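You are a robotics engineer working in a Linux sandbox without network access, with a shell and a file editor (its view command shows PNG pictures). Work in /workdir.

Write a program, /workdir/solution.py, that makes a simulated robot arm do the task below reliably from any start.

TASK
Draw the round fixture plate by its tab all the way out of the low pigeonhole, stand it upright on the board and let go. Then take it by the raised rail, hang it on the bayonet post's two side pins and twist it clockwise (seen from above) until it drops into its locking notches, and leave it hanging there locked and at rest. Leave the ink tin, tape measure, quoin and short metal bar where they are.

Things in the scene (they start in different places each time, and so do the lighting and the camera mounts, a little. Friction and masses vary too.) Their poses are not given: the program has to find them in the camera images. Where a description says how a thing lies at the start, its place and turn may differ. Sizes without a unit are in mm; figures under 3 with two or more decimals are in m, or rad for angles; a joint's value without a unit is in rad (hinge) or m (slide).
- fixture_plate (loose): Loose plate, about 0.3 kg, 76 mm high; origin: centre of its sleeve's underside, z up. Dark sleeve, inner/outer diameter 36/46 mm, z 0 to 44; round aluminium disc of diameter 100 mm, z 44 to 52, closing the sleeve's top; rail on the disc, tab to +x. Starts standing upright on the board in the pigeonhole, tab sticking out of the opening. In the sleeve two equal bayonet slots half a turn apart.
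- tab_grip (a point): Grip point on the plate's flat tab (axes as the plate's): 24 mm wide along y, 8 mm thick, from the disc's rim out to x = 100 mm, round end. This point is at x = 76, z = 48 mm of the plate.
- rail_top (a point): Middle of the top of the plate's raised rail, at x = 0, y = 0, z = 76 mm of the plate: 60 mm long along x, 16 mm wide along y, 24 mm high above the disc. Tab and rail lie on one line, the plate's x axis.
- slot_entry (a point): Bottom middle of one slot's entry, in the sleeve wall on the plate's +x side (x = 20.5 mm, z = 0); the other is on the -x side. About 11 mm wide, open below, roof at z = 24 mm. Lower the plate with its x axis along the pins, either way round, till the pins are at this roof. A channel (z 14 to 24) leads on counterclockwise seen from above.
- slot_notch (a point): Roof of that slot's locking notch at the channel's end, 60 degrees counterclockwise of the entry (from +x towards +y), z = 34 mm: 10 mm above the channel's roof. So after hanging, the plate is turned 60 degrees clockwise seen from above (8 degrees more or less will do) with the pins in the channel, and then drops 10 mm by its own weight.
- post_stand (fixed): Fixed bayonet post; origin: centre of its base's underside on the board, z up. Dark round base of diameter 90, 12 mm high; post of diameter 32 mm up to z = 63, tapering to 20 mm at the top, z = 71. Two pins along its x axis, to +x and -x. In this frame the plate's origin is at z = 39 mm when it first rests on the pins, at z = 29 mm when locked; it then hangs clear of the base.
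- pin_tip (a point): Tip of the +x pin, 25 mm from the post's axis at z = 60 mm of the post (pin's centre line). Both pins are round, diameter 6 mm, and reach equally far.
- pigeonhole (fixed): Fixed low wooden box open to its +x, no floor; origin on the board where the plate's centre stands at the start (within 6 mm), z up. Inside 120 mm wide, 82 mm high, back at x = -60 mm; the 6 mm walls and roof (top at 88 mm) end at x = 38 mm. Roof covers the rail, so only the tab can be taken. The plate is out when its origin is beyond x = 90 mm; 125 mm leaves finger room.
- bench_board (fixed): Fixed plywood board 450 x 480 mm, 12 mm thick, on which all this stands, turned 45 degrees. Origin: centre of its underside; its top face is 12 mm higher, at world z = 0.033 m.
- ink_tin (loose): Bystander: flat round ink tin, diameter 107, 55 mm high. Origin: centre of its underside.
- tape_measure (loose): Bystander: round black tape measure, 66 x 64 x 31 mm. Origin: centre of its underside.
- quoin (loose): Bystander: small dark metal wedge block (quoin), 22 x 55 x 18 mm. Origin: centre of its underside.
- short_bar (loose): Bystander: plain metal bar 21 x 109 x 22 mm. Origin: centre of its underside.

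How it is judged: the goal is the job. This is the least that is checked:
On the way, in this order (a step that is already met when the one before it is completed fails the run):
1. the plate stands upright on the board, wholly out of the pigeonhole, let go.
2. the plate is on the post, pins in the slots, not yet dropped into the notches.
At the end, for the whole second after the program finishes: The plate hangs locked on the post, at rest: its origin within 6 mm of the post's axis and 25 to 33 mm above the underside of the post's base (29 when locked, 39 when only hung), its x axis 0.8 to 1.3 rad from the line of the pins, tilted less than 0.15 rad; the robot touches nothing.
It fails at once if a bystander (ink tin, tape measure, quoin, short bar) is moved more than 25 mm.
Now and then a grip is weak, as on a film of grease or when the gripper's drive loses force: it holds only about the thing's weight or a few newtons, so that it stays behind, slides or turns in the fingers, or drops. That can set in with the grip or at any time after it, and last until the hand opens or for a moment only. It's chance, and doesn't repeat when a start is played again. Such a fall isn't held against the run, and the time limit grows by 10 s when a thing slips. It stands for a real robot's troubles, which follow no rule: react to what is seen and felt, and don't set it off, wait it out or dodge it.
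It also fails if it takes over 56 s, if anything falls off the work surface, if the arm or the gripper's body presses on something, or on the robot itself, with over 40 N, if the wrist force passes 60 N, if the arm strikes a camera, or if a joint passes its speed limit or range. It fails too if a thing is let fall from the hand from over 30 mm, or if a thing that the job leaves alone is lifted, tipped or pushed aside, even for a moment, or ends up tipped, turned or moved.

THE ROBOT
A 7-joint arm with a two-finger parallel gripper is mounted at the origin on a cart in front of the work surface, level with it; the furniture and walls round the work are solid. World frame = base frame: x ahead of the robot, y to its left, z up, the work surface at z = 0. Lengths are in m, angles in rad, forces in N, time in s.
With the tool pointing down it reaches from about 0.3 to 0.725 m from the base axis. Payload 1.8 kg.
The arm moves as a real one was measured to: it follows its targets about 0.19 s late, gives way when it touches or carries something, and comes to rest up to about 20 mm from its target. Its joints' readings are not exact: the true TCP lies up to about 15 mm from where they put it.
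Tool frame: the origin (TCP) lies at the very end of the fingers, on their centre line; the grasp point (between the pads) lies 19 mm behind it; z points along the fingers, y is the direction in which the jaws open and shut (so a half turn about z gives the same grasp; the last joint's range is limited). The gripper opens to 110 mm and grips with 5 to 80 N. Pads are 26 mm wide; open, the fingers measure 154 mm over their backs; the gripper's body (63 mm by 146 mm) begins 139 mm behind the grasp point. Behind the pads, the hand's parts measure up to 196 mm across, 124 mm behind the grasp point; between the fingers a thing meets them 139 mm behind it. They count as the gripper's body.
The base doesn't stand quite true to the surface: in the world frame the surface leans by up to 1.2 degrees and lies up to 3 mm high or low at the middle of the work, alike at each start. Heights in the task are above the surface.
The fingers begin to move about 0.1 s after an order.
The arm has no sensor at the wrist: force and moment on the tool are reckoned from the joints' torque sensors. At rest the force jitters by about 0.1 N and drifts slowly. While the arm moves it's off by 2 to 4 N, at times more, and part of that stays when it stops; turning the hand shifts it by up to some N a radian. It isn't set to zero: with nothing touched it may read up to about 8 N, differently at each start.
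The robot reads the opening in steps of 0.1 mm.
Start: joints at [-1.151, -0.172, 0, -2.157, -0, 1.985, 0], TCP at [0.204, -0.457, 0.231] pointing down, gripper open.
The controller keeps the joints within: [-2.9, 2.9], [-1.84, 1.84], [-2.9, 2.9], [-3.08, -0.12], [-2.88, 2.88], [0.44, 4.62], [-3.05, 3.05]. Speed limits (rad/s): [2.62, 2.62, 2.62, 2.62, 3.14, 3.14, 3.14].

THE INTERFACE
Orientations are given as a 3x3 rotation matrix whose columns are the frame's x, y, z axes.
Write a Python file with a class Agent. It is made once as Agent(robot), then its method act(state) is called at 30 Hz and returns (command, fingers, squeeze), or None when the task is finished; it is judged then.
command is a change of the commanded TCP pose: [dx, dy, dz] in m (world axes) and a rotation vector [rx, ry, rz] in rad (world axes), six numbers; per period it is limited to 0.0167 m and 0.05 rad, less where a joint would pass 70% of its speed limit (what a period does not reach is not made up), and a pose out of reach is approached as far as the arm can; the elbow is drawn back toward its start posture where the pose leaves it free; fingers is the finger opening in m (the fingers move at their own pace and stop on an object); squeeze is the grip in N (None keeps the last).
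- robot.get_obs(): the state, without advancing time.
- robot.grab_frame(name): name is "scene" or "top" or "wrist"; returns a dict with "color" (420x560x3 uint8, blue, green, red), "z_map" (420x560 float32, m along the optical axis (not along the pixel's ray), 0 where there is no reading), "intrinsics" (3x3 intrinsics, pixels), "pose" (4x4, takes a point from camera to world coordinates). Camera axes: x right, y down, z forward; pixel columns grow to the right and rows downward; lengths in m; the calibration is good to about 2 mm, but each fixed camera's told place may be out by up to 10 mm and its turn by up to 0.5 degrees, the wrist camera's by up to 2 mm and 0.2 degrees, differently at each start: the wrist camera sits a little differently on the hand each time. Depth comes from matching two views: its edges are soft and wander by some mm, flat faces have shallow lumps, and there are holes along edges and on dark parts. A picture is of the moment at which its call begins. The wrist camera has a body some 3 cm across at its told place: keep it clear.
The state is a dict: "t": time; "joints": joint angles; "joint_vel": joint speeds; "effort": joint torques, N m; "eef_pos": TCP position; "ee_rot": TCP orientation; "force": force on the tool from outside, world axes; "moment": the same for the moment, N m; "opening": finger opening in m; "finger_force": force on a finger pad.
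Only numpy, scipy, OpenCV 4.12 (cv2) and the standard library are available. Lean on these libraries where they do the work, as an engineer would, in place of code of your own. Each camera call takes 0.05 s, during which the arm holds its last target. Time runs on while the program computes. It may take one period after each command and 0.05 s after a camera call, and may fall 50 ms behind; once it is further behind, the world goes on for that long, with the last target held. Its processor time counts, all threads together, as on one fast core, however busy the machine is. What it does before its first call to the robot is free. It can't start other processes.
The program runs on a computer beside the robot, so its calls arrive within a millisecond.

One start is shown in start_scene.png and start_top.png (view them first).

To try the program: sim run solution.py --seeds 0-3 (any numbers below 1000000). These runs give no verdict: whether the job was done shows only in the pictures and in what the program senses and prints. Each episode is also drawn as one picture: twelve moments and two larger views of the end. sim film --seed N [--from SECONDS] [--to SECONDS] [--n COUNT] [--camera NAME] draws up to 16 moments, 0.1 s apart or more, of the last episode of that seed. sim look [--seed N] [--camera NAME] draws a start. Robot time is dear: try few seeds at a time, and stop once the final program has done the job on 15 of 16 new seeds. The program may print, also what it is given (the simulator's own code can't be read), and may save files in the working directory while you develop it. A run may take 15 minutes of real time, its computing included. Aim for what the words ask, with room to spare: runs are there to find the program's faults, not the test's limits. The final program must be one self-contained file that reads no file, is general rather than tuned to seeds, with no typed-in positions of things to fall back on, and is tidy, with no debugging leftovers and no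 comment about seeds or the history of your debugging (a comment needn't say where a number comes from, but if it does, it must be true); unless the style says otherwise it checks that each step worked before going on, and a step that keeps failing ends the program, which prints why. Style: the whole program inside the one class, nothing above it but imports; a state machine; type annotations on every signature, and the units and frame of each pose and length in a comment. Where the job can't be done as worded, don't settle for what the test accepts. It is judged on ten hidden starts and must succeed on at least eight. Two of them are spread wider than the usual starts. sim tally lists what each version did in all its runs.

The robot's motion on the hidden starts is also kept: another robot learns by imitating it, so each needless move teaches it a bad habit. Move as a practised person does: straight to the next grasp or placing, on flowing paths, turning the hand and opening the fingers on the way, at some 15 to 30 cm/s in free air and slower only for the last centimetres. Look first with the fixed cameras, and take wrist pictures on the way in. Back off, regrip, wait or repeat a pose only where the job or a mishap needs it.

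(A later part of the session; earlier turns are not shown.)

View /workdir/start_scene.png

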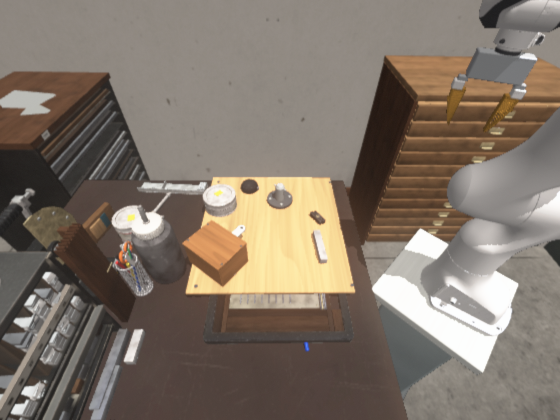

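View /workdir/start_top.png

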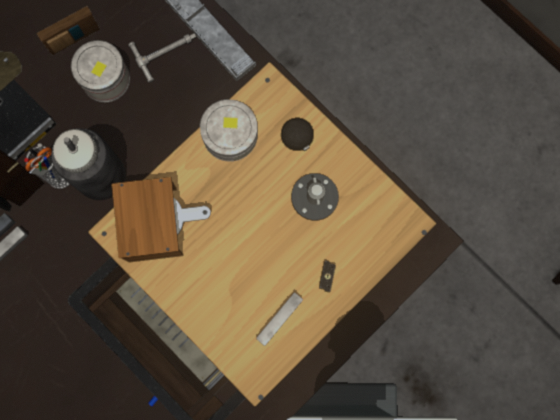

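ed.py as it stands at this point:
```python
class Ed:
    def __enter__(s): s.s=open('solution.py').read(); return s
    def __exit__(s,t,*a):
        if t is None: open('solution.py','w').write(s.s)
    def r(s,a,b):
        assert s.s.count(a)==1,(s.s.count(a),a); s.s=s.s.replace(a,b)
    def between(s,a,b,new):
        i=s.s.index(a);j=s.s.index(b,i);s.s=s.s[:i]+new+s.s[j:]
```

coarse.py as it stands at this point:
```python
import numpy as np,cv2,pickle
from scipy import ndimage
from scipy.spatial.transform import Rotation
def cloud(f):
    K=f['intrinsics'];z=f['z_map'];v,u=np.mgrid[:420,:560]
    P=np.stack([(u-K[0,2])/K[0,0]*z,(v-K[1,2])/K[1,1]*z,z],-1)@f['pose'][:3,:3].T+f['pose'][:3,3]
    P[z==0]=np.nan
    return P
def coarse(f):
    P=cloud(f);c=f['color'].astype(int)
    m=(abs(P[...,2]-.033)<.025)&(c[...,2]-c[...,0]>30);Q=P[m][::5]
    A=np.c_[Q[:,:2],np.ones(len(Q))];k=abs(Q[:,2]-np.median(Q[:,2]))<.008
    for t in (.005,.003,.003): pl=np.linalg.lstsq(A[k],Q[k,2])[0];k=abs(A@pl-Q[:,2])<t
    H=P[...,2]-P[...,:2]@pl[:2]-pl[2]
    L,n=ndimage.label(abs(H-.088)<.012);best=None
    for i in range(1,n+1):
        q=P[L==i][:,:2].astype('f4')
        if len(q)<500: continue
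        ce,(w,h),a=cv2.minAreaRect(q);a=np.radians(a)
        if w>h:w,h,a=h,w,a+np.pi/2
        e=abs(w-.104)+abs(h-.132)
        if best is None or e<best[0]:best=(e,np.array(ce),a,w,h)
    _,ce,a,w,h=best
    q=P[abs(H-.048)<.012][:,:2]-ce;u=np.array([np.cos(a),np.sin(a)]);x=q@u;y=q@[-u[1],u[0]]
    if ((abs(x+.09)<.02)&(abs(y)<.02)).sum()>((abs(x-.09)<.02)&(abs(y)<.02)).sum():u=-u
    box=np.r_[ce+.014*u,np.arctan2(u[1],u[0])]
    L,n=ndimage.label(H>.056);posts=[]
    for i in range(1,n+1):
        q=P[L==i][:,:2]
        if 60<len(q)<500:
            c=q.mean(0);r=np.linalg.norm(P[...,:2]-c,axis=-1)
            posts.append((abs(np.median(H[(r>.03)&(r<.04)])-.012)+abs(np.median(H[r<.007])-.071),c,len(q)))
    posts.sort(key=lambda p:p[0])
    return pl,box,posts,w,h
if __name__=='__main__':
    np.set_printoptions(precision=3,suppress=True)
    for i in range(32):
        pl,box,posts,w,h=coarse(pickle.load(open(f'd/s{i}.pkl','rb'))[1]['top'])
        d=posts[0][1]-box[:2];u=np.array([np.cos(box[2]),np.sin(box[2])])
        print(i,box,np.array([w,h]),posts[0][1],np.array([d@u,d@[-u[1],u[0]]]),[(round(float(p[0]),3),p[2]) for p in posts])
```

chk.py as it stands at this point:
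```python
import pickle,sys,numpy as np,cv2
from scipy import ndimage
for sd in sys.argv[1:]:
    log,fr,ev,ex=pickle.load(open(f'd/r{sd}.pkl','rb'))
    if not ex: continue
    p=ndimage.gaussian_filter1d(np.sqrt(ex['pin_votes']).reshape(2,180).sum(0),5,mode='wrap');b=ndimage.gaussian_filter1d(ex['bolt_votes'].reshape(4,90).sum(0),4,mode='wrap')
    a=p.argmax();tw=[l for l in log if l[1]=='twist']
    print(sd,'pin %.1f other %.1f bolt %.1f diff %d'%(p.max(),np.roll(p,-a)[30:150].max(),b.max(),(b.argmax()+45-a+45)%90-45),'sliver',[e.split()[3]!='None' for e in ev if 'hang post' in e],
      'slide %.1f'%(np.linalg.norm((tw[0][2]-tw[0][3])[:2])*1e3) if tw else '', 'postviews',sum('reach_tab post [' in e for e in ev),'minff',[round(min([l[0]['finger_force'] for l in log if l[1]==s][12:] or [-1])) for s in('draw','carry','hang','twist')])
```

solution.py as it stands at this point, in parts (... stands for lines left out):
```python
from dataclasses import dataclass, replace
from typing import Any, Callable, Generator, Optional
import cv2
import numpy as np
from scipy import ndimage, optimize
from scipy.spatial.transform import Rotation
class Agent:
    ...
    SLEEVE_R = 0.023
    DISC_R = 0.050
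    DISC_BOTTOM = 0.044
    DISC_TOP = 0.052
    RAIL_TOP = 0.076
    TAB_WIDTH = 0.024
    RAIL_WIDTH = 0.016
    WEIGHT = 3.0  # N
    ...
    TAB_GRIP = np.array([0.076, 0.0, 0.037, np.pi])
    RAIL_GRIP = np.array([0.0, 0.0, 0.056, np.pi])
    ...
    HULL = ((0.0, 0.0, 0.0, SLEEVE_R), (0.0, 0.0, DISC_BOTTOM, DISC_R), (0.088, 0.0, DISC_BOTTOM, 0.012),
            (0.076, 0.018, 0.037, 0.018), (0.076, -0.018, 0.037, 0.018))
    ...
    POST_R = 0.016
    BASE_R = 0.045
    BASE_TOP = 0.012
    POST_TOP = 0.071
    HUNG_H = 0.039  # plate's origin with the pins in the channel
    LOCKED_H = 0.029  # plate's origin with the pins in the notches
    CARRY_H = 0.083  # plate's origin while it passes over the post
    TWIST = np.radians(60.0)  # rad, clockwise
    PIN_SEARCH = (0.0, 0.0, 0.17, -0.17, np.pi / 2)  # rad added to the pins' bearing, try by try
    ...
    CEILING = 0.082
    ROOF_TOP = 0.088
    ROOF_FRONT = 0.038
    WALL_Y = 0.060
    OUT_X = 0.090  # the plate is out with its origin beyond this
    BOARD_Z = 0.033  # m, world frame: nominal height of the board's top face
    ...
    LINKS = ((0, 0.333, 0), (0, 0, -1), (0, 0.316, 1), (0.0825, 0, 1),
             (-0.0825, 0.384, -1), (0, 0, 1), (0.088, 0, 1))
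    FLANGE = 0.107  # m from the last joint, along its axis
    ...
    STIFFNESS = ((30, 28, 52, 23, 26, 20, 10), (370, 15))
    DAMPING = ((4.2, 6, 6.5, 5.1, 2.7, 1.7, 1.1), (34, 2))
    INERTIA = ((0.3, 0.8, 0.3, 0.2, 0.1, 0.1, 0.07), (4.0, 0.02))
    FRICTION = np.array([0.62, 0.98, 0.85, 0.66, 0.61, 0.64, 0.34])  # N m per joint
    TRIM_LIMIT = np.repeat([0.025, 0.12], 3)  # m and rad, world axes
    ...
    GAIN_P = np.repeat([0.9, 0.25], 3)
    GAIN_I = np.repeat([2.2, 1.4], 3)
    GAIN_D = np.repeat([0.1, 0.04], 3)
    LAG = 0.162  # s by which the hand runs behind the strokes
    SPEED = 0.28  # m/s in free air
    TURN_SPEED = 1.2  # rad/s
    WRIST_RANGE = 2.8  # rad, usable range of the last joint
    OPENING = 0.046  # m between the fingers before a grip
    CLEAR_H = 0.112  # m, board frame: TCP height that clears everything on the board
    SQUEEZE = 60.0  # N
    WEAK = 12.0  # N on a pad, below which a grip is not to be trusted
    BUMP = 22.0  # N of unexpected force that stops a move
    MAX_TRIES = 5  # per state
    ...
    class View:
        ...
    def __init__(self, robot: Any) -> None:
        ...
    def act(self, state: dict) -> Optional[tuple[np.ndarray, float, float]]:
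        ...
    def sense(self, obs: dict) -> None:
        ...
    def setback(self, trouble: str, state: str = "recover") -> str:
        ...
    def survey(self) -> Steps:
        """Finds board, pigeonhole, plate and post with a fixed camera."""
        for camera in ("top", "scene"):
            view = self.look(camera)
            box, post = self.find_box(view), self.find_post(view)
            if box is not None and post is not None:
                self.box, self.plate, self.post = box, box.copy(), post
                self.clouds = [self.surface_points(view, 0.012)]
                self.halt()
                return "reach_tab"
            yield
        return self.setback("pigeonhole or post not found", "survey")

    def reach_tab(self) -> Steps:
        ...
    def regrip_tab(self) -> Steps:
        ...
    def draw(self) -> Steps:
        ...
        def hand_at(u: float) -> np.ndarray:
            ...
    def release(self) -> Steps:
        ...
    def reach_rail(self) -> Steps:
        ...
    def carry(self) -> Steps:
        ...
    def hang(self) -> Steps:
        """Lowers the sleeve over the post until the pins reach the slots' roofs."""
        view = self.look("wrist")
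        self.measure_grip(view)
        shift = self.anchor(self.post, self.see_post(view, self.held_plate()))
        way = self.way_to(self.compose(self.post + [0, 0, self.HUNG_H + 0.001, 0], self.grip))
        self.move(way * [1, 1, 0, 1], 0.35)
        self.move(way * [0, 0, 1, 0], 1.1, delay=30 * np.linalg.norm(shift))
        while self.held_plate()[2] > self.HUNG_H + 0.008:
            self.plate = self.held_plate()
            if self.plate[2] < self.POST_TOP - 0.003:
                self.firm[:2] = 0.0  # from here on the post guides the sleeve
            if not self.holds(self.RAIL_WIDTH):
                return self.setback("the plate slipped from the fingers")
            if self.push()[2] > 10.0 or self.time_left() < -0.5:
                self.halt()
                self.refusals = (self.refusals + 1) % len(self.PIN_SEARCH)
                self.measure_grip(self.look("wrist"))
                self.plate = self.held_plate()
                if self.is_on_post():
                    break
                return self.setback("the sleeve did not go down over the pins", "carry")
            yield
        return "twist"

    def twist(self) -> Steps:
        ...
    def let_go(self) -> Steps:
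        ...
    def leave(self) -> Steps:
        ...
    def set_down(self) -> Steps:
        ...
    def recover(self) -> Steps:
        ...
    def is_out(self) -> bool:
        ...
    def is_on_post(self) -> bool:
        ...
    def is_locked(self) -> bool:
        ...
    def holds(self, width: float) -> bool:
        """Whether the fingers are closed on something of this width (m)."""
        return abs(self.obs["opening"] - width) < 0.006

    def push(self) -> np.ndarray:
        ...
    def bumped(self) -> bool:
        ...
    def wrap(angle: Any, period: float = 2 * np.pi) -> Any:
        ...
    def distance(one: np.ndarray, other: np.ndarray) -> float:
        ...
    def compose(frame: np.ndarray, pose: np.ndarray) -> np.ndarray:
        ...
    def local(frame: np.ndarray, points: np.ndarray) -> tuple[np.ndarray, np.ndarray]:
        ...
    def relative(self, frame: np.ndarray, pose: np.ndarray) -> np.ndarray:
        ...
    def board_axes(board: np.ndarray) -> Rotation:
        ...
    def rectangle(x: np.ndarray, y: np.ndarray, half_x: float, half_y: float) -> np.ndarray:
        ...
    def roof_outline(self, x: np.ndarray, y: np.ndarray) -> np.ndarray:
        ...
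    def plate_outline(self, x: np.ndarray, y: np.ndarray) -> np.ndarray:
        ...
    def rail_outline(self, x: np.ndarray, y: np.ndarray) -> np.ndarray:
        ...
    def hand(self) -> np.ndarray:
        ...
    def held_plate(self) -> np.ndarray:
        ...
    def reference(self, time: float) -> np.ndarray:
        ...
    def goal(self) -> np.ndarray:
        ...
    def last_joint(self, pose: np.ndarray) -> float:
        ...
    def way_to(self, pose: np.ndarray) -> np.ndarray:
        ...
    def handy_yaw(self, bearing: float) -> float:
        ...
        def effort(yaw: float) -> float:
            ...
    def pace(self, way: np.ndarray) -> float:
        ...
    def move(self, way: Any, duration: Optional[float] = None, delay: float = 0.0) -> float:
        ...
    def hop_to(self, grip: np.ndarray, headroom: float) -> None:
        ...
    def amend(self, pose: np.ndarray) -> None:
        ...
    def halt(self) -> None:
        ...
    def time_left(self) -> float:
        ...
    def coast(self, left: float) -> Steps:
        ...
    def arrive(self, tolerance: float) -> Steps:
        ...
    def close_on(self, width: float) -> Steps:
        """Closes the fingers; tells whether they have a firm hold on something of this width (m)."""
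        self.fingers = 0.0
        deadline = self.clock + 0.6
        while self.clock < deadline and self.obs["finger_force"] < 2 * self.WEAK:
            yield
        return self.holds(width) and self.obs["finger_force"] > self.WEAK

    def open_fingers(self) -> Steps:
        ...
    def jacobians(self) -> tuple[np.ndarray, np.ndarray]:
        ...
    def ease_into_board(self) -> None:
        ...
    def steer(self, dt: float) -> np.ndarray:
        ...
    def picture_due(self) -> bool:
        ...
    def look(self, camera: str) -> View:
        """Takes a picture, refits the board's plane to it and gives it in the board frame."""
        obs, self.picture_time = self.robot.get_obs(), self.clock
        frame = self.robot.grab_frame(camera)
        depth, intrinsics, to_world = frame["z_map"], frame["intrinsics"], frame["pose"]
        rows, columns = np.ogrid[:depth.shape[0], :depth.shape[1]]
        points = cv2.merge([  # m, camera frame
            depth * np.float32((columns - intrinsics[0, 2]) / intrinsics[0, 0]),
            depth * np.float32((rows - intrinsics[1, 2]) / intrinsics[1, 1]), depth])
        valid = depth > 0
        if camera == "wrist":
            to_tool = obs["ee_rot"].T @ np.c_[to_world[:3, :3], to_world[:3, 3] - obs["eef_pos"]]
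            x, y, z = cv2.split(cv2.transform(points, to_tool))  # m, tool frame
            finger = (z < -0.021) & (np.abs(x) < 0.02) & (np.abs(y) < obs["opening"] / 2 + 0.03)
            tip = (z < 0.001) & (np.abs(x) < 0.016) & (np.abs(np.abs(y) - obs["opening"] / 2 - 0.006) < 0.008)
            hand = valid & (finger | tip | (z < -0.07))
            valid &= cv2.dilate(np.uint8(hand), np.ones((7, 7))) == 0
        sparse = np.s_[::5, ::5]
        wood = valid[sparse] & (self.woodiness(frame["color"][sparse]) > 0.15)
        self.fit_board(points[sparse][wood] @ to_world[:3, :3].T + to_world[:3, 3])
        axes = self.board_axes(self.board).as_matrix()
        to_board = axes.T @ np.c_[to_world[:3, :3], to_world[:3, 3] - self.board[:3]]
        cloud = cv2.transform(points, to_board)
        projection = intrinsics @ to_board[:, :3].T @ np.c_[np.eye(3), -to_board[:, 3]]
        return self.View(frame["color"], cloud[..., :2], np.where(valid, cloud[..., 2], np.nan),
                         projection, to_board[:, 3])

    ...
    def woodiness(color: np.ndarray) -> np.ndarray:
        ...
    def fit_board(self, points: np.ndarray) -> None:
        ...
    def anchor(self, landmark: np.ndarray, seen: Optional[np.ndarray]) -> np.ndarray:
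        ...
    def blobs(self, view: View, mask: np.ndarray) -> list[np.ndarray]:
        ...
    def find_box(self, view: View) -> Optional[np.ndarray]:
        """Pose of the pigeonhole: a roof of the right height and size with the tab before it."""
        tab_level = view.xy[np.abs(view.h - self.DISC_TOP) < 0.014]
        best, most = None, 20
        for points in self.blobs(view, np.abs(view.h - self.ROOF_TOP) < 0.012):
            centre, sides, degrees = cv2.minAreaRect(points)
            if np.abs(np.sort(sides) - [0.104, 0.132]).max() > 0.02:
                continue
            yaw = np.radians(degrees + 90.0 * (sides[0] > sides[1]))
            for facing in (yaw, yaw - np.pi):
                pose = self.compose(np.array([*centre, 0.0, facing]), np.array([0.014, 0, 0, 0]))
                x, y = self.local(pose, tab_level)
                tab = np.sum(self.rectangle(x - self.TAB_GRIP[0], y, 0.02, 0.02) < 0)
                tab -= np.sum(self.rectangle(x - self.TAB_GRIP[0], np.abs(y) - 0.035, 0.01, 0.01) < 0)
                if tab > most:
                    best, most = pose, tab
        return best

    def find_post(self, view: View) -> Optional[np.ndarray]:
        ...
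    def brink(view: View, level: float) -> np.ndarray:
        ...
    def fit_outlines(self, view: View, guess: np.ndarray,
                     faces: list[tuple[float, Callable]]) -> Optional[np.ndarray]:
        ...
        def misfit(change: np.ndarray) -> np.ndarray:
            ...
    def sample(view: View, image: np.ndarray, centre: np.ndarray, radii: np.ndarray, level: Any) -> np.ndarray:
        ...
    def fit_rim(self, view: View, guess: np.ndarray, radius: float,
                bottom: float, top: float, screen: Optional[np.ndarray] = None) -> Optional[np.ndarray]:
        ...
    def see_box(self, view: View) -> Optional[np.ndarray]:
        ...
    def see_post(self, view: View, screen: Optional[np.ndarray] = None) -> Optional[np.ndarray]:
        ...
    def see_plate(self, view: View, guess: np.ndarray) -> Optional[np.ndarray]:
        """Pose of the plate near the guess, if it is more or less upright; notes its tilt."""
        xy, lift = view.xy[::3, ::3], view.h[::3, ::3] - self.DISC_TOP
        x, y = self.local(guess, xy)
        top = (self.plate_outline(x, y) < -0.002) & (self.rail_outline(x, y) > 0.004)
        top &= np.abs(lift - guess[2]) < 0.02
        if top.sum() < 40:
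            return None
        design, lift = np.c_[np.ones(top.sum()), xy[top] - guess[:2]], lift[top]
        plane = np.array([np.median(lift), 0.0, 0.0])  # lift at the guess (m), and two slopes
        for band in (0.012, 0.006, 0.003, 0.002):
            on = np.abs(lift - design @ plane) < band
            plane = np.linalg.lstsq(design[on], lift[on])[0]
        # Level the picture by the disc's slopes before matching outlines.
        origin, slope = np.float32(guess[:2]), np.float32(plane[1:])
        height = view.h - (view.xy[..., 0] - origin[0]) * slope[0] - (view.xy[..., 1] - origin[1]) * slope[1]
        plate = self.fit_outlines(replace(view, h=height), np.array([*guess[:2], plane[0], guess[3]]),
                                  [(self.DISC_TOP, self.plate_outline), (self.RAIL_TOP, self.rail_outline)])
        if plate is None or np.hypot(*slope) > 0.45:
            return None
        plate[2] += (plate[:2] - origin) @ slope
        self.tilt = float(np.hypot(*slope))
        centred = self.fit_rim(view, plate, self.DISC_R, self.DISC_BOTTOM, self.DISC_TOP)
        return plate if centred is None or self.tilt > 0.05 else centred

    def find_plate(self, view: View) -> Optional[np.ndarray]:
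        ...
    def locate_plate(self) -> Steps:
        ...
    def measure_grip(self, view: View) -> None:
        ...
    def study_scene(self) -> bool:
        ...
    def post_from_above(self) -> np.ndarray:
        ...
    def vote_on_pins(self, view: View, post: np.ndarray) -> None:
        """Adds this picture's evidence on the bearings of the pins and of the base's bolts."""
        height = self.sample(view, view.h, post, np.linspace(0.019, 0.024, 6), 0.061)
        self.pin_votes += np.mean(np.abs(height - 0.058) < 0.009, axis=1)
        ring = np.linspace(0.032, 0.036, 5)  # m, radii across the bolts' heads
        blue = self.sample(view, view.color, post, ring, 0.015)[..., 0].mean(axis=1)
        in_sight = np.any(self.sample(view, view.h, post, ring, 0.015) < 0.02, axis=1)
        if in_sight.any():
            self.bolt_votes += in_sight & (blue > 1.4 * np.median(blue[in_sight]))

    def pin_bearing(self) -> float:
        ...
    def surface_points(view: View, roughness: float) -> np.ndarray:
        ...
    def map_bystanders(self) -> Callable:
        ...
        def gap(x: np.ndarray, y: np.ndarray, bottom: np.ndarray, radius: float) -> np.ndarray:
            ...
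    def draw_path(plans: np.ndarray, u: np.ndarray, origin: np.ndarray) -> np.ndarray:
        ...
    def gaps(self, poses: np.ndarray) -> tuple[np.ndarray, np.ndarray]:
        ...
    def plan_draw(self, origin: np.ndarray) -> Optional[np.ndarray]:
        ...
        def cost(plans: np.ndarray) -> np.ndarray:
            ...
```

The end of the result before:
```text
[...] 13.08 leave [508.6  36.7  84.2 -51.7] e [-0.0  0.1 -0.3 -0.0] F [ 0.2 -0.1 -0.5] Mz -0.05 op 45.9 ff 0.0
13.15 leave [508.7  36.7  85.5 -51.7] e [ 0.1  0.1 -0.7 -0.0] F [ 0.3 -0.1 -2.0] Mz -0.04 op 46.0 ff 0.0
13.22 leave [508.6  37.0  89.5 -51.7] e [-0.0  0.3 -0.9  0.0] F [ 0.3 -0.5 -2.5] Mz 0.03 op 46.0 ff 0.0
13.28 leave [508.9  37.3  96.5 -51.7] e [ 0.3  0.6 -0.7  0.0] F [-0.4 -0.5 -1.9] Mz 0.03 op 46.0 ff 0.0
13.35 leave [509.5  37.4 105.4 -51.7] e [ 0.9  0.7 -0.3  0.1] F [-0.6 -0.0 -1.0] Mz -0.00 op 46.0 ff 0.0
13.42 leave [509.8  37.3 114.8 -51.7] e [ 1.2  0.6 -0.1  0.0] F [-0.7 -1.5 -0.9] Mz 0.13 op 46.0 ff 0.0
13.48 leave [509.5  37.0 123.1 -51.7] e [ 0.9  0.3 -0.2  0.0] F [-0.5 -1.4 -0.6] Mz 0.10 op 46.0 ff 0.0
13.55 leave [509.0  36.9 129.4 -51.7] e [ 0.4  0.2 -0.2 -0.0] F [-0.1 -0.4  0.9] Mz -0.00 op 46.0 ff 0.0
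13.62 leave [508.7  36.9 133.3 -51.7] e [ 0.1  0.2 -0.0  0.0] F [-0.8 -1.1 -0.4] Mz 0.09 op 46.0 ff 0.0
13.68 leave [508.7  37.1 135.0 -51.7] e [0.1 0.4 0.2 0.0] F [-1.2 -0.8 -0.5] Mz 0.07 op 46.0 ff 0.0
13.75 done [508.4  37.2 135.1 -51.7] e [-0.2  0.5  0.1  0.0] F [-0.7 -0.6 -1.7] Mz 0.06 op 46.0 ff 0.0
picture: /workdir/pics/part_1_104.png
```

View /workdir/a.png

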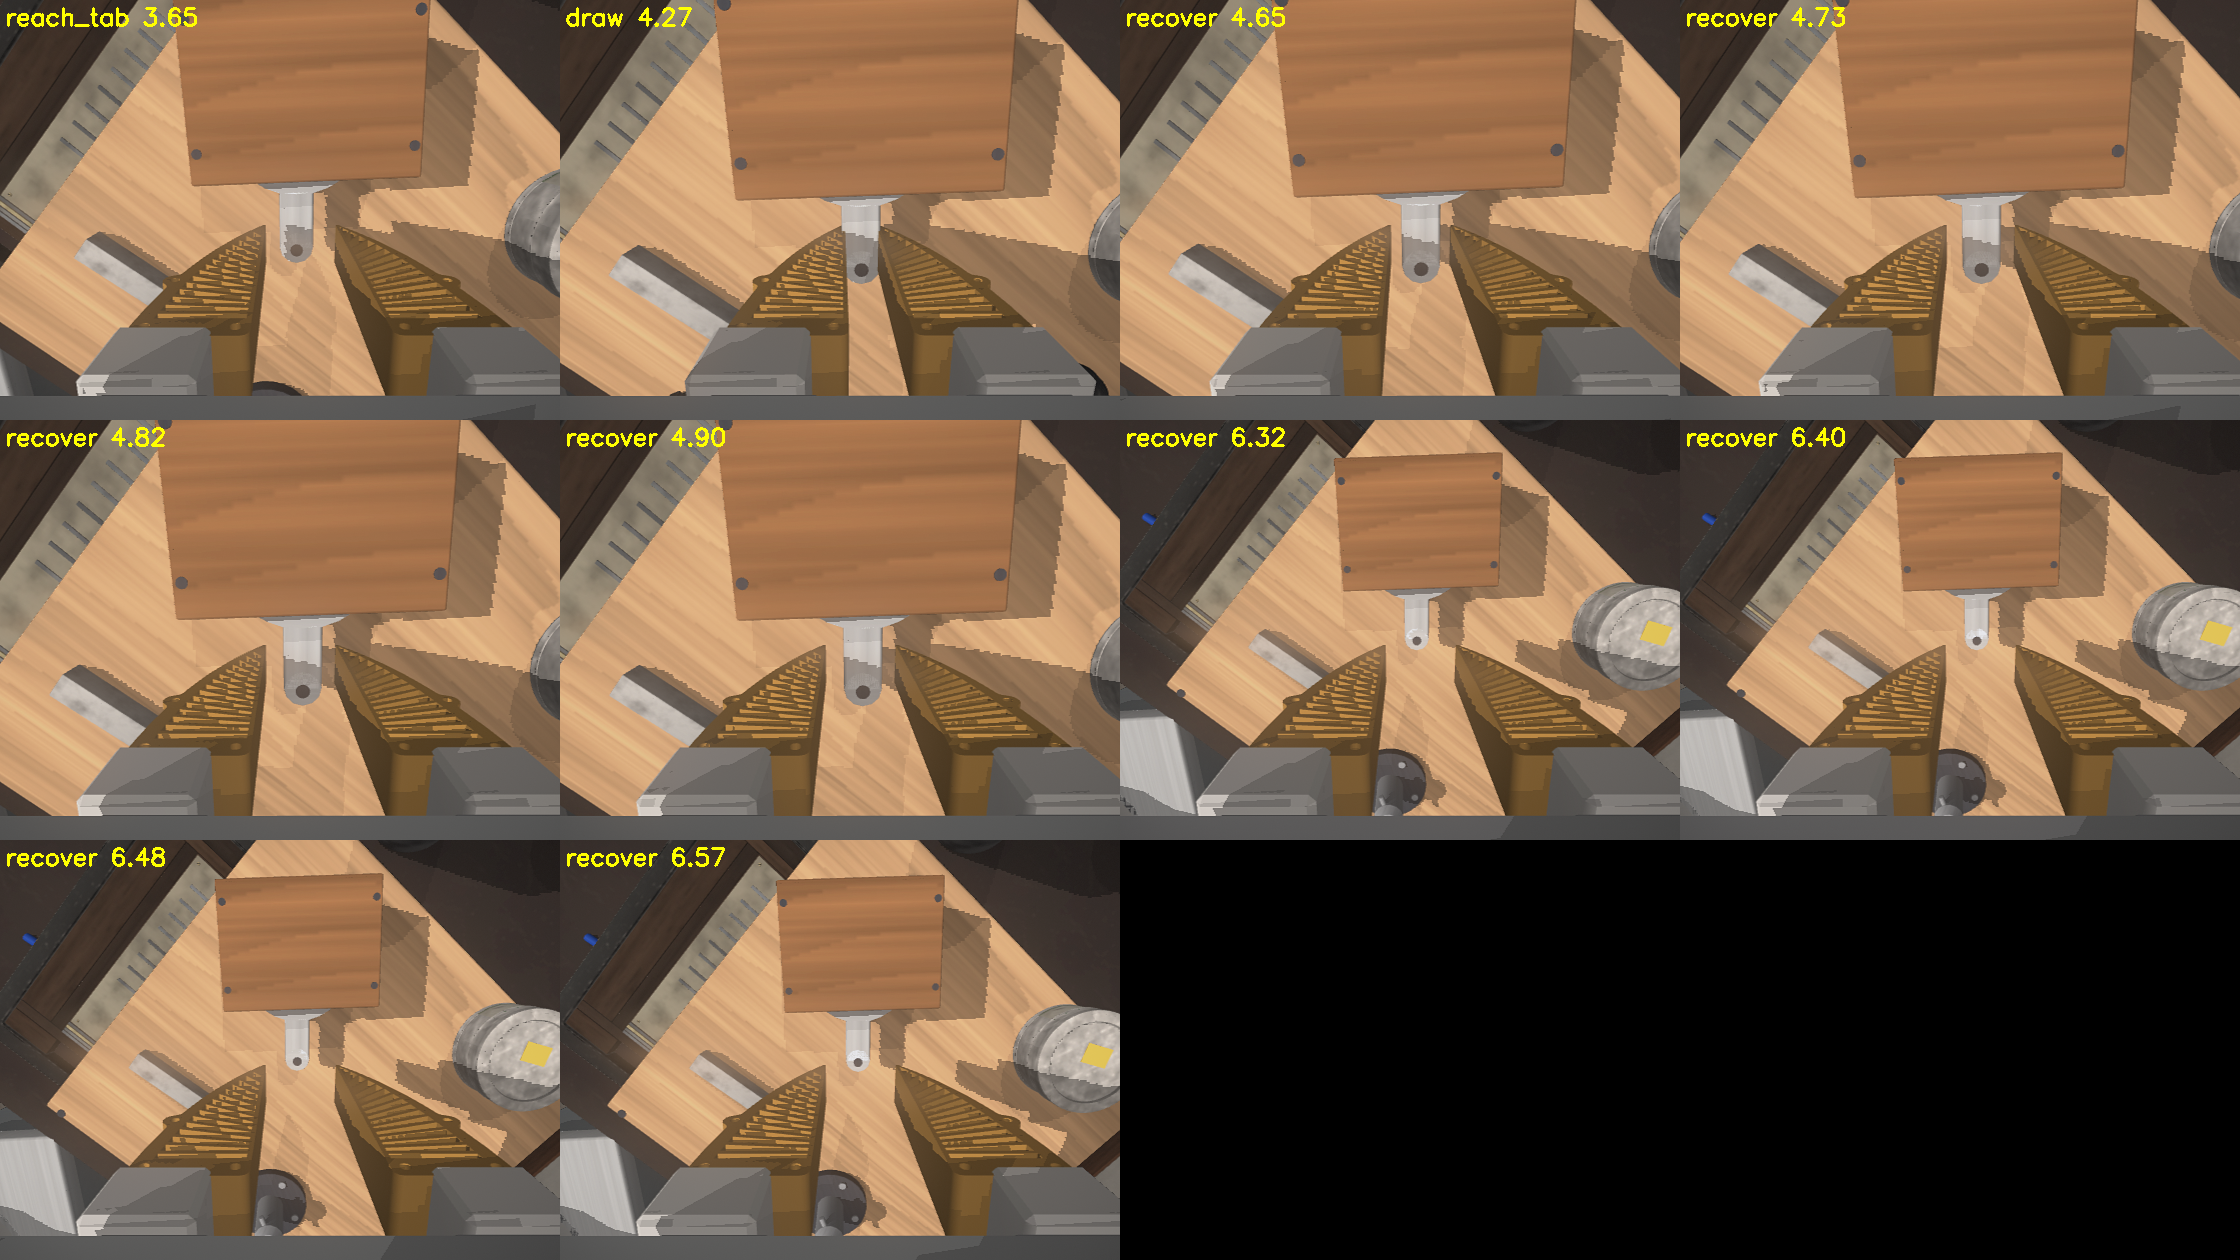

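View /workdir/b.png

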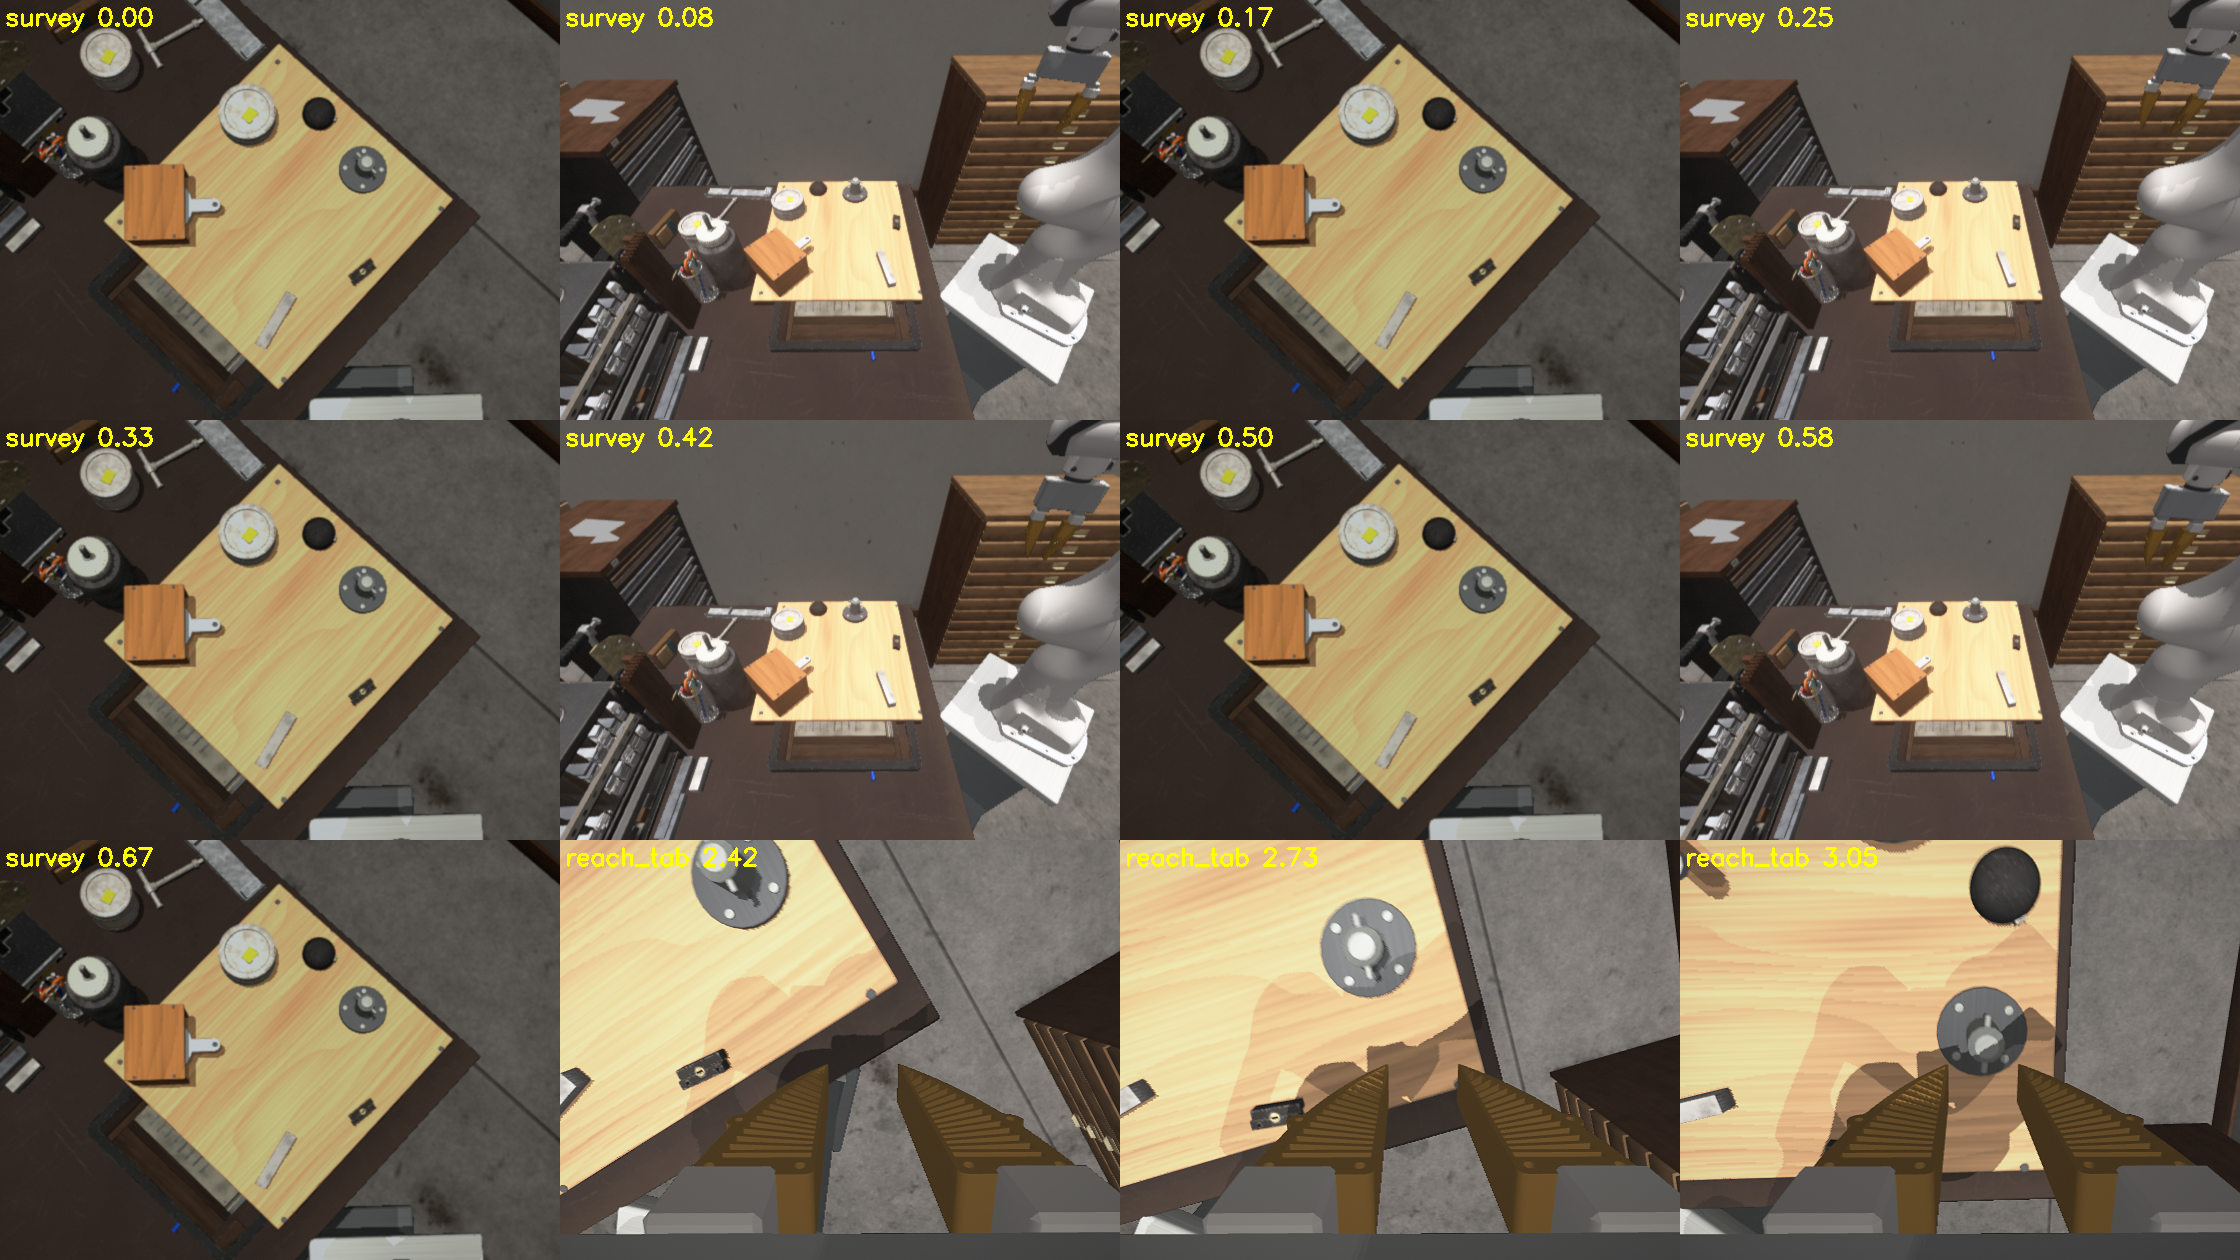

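```bash
cd /workdir; python3 - <<'E'
from ed import Ed
with Ed() as e:
    e.r("""            box, post = self.find_box(view), self.find_post(view)
""","""            self.halt()
            box, post = self.find_box(view), self.find_post(view)
""")
    e.r("""                self.halt()
                return "reach_tab\"""","""                return "reach_tab\"""")
    e.r("""        for points in self.blobs(view, np.abs(view.h - self.ROOF_TOP) < 0.012):
""","""        roof = (np.abs(view.h - self.ROOF_TOP) < 0.012) & (self.woodiness(view.color) > self.WOOD)
        for points in self.blobs(view, cv2.medianBlur(np.uint8(roof), 5) & roof):
""")
    e.r("(frame[\"color\"][sparse]) > 0.15)","(frame[\"color\"][sparse]) > self.WOOD)")
    e.r("    # Robot.\n","    WOOD = 0.15  # least woodiness of the board and the pigeonhole\n    # Robot.\n")
    e.r("a roof of the right height and size with","a wooden roof of the right height and size with")
    e.r('''of this width (m)."""
        return abs(self.obs["opening"] - width) < 0.006''','''of this width (m); the pads give some mm."""
        return width - 0.011 < self.obs["opening"] < width + 0.005''')
    e.r("""        plate = self.fit_outlines(replace(view, h=height), np.array([*guess[:2], plane[0], guess[3]]),
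                                  [(self.DISC_TOP, self.plate_outline), (self.RAIL_TOP, self.rail_outline)])
""","""        faces = [(self.DISC_TOP, self.plate_outline)]
        if self.local(self.box, guess)[0] > self.OUT_X:  # or the roof's blurred edge passes for the rail
            faces.append((self.RAIL_TOP, self.rail_outline))
        plate = self.fit_outlines(replace(view, h=height), np.array([*guess[:2], plane[0], guess[3]]), faces)
""")
    e.r("""        self.pin_votes += np.mean(np.abs(height - 0.058) < 0.009, axis=1)
""","""        # Pictures from straight above count most: in slanted ones the post's own edge smears out.
        weight = 1.0 / (1.0 + (self.distance(view.eye, post[:3]) / 0.12) ** 4)
        self.pin_votes += weight * np.mean(np.abs(height - 0.060) < 0.007, axis=1)
""")
E
cat > off.py <<'E'
import pickle,glob,numpy as np,time
from scipy import ndimage
from solution import Agent
class R:
    def get_obs(s):return s.o
    def grab_frame(s,n):return s.f
r=R();bad={'top':[], 'scene':[]};N=0
F=[(i,*pickle.load(open(f'd/s{i}.pkl','rb'))) for i in range(32)]
fr=pickle.load(open('d/r9105.pkl','rb'))[1];F+=[(105,fr[0][2],dict(top=fr[k][3],scene=fr[k+1][3])) for k in (0,2,4,6)]
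for i,st,f in F:
    res={}
    for c in bad:
        r.o=st;r.f=f[c];A=Agent(r);v=A.look(c);res[c]=A.find_box(v),A.find_post(v)
        if any(x is None for x in res[c]):bad[c].append((i,[x is None for x in res[c]]))
    for a,b in zip(*res.values()):
        if a is not None and b is not None and (A.distance(a,b)>.035 or abs(A.wrap(a[3]-b[3]))>.15):print('disagree',i,a,b)
print(bad)
for sd in (22,23,29,1,100,101,102,103,104,105,107):
    log,fr,ev,ex=pickle.load(open(f'd/r{sd}.pkl','rb'));r.o=fr[0][2];A=Agent(r)
    for n,st,o,f,m in fr:
        if st=='reach_tab':
            r.o=A.obs=o;r.f=f;A.__dict__.update(m);A.study_scene()
    p=ndimage.gaussian_filter1d(np.sqrt(A.pin_votes).reshape(2,180).sum(0),5,mode='wrap');a=p.argmax()
    print(sd,a,round(np.degrees(A.pin_bearing())),'%.2f %.2f'%(p.max(),np.roll(p,-a)[30:150].max()))
log,fr,ev,ex=pickle.load(open('d/r9106.pkl','rb'))
for n,st,o,f,m in fr:
    if st in('recover','draw'):
        r.o=A.obs=o;r.f=f;A.__dict__.update(m);print(st,A.find_plate(A.look(n)),A.tilt)
E
python3 off.py
```

View /workdir/pics/part_1_104.png

```text
{'top': [], 'scene': [(3, [False, True]), (9, [False, True]), (15, [False, True]), (21, [False, True]), (25, [False, True]), (26, [False, True]), (27, [False, True]), (30, [False, True]), (31, [False, True]), (105, [False, True]), (105, [False, True]), (105, [False, True]), (105, [False, True])]}
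22 103 104 2.72 0.51
23 155 156 2.42 0.36
29 21 23 1.50 0.27
1 6 9 1.66 0.82
100 143 145 1.94 0.63
101 32 33 2.04 0.37
102 155 155 2.24 0.29
103 42 43 1.49 0.33
104 8 8 1.58 0.62
105 42 41 1.58 0.26
107 133 133 2.30 0.58
draw [ 4.69432113e-01  3.51375008e-01  3.80350363e-04 -1.57138379e+00] 0.009293037466704845
recover [ 4.72087407e-01  3.48208618e-01  1.08378668e-04 -1.59411348e+00] 0.003124196082353592
recover [ 4.71939989e-01  3.48651764e-01 -2.75946082e-04 -1.59318588e+00] 0.014837701804935932
recover [ 4.73099279e-01  3.48357718e-01  1.47871453e-04 -1.60611669e+00] 0.022224929183721542
recover [ 4.72413035e-01  3.48437626e-01  7.12406509e-05 -1.59349982e+00] 0.019507400691509247
recover [ 4.75891364e-01  3.44503481e-01 -7.61068627e-04 -1.58867566e+00] 0.012701491825282574
recover [ 4.75632566e-01  3.44856685e-01  1.21730702e-04 -1.59015055e+00] 0.01992937922477722
recover [ 4.75991782e-01  3.45146174e-01 -1.77681878e-04 -1.59274003e+00] 0.017563538625836372
recover [ 4.76023859e-01  3.44720619e-01  5.13100349e-06 -1.59736189e+00] 0.004788911901414394
```

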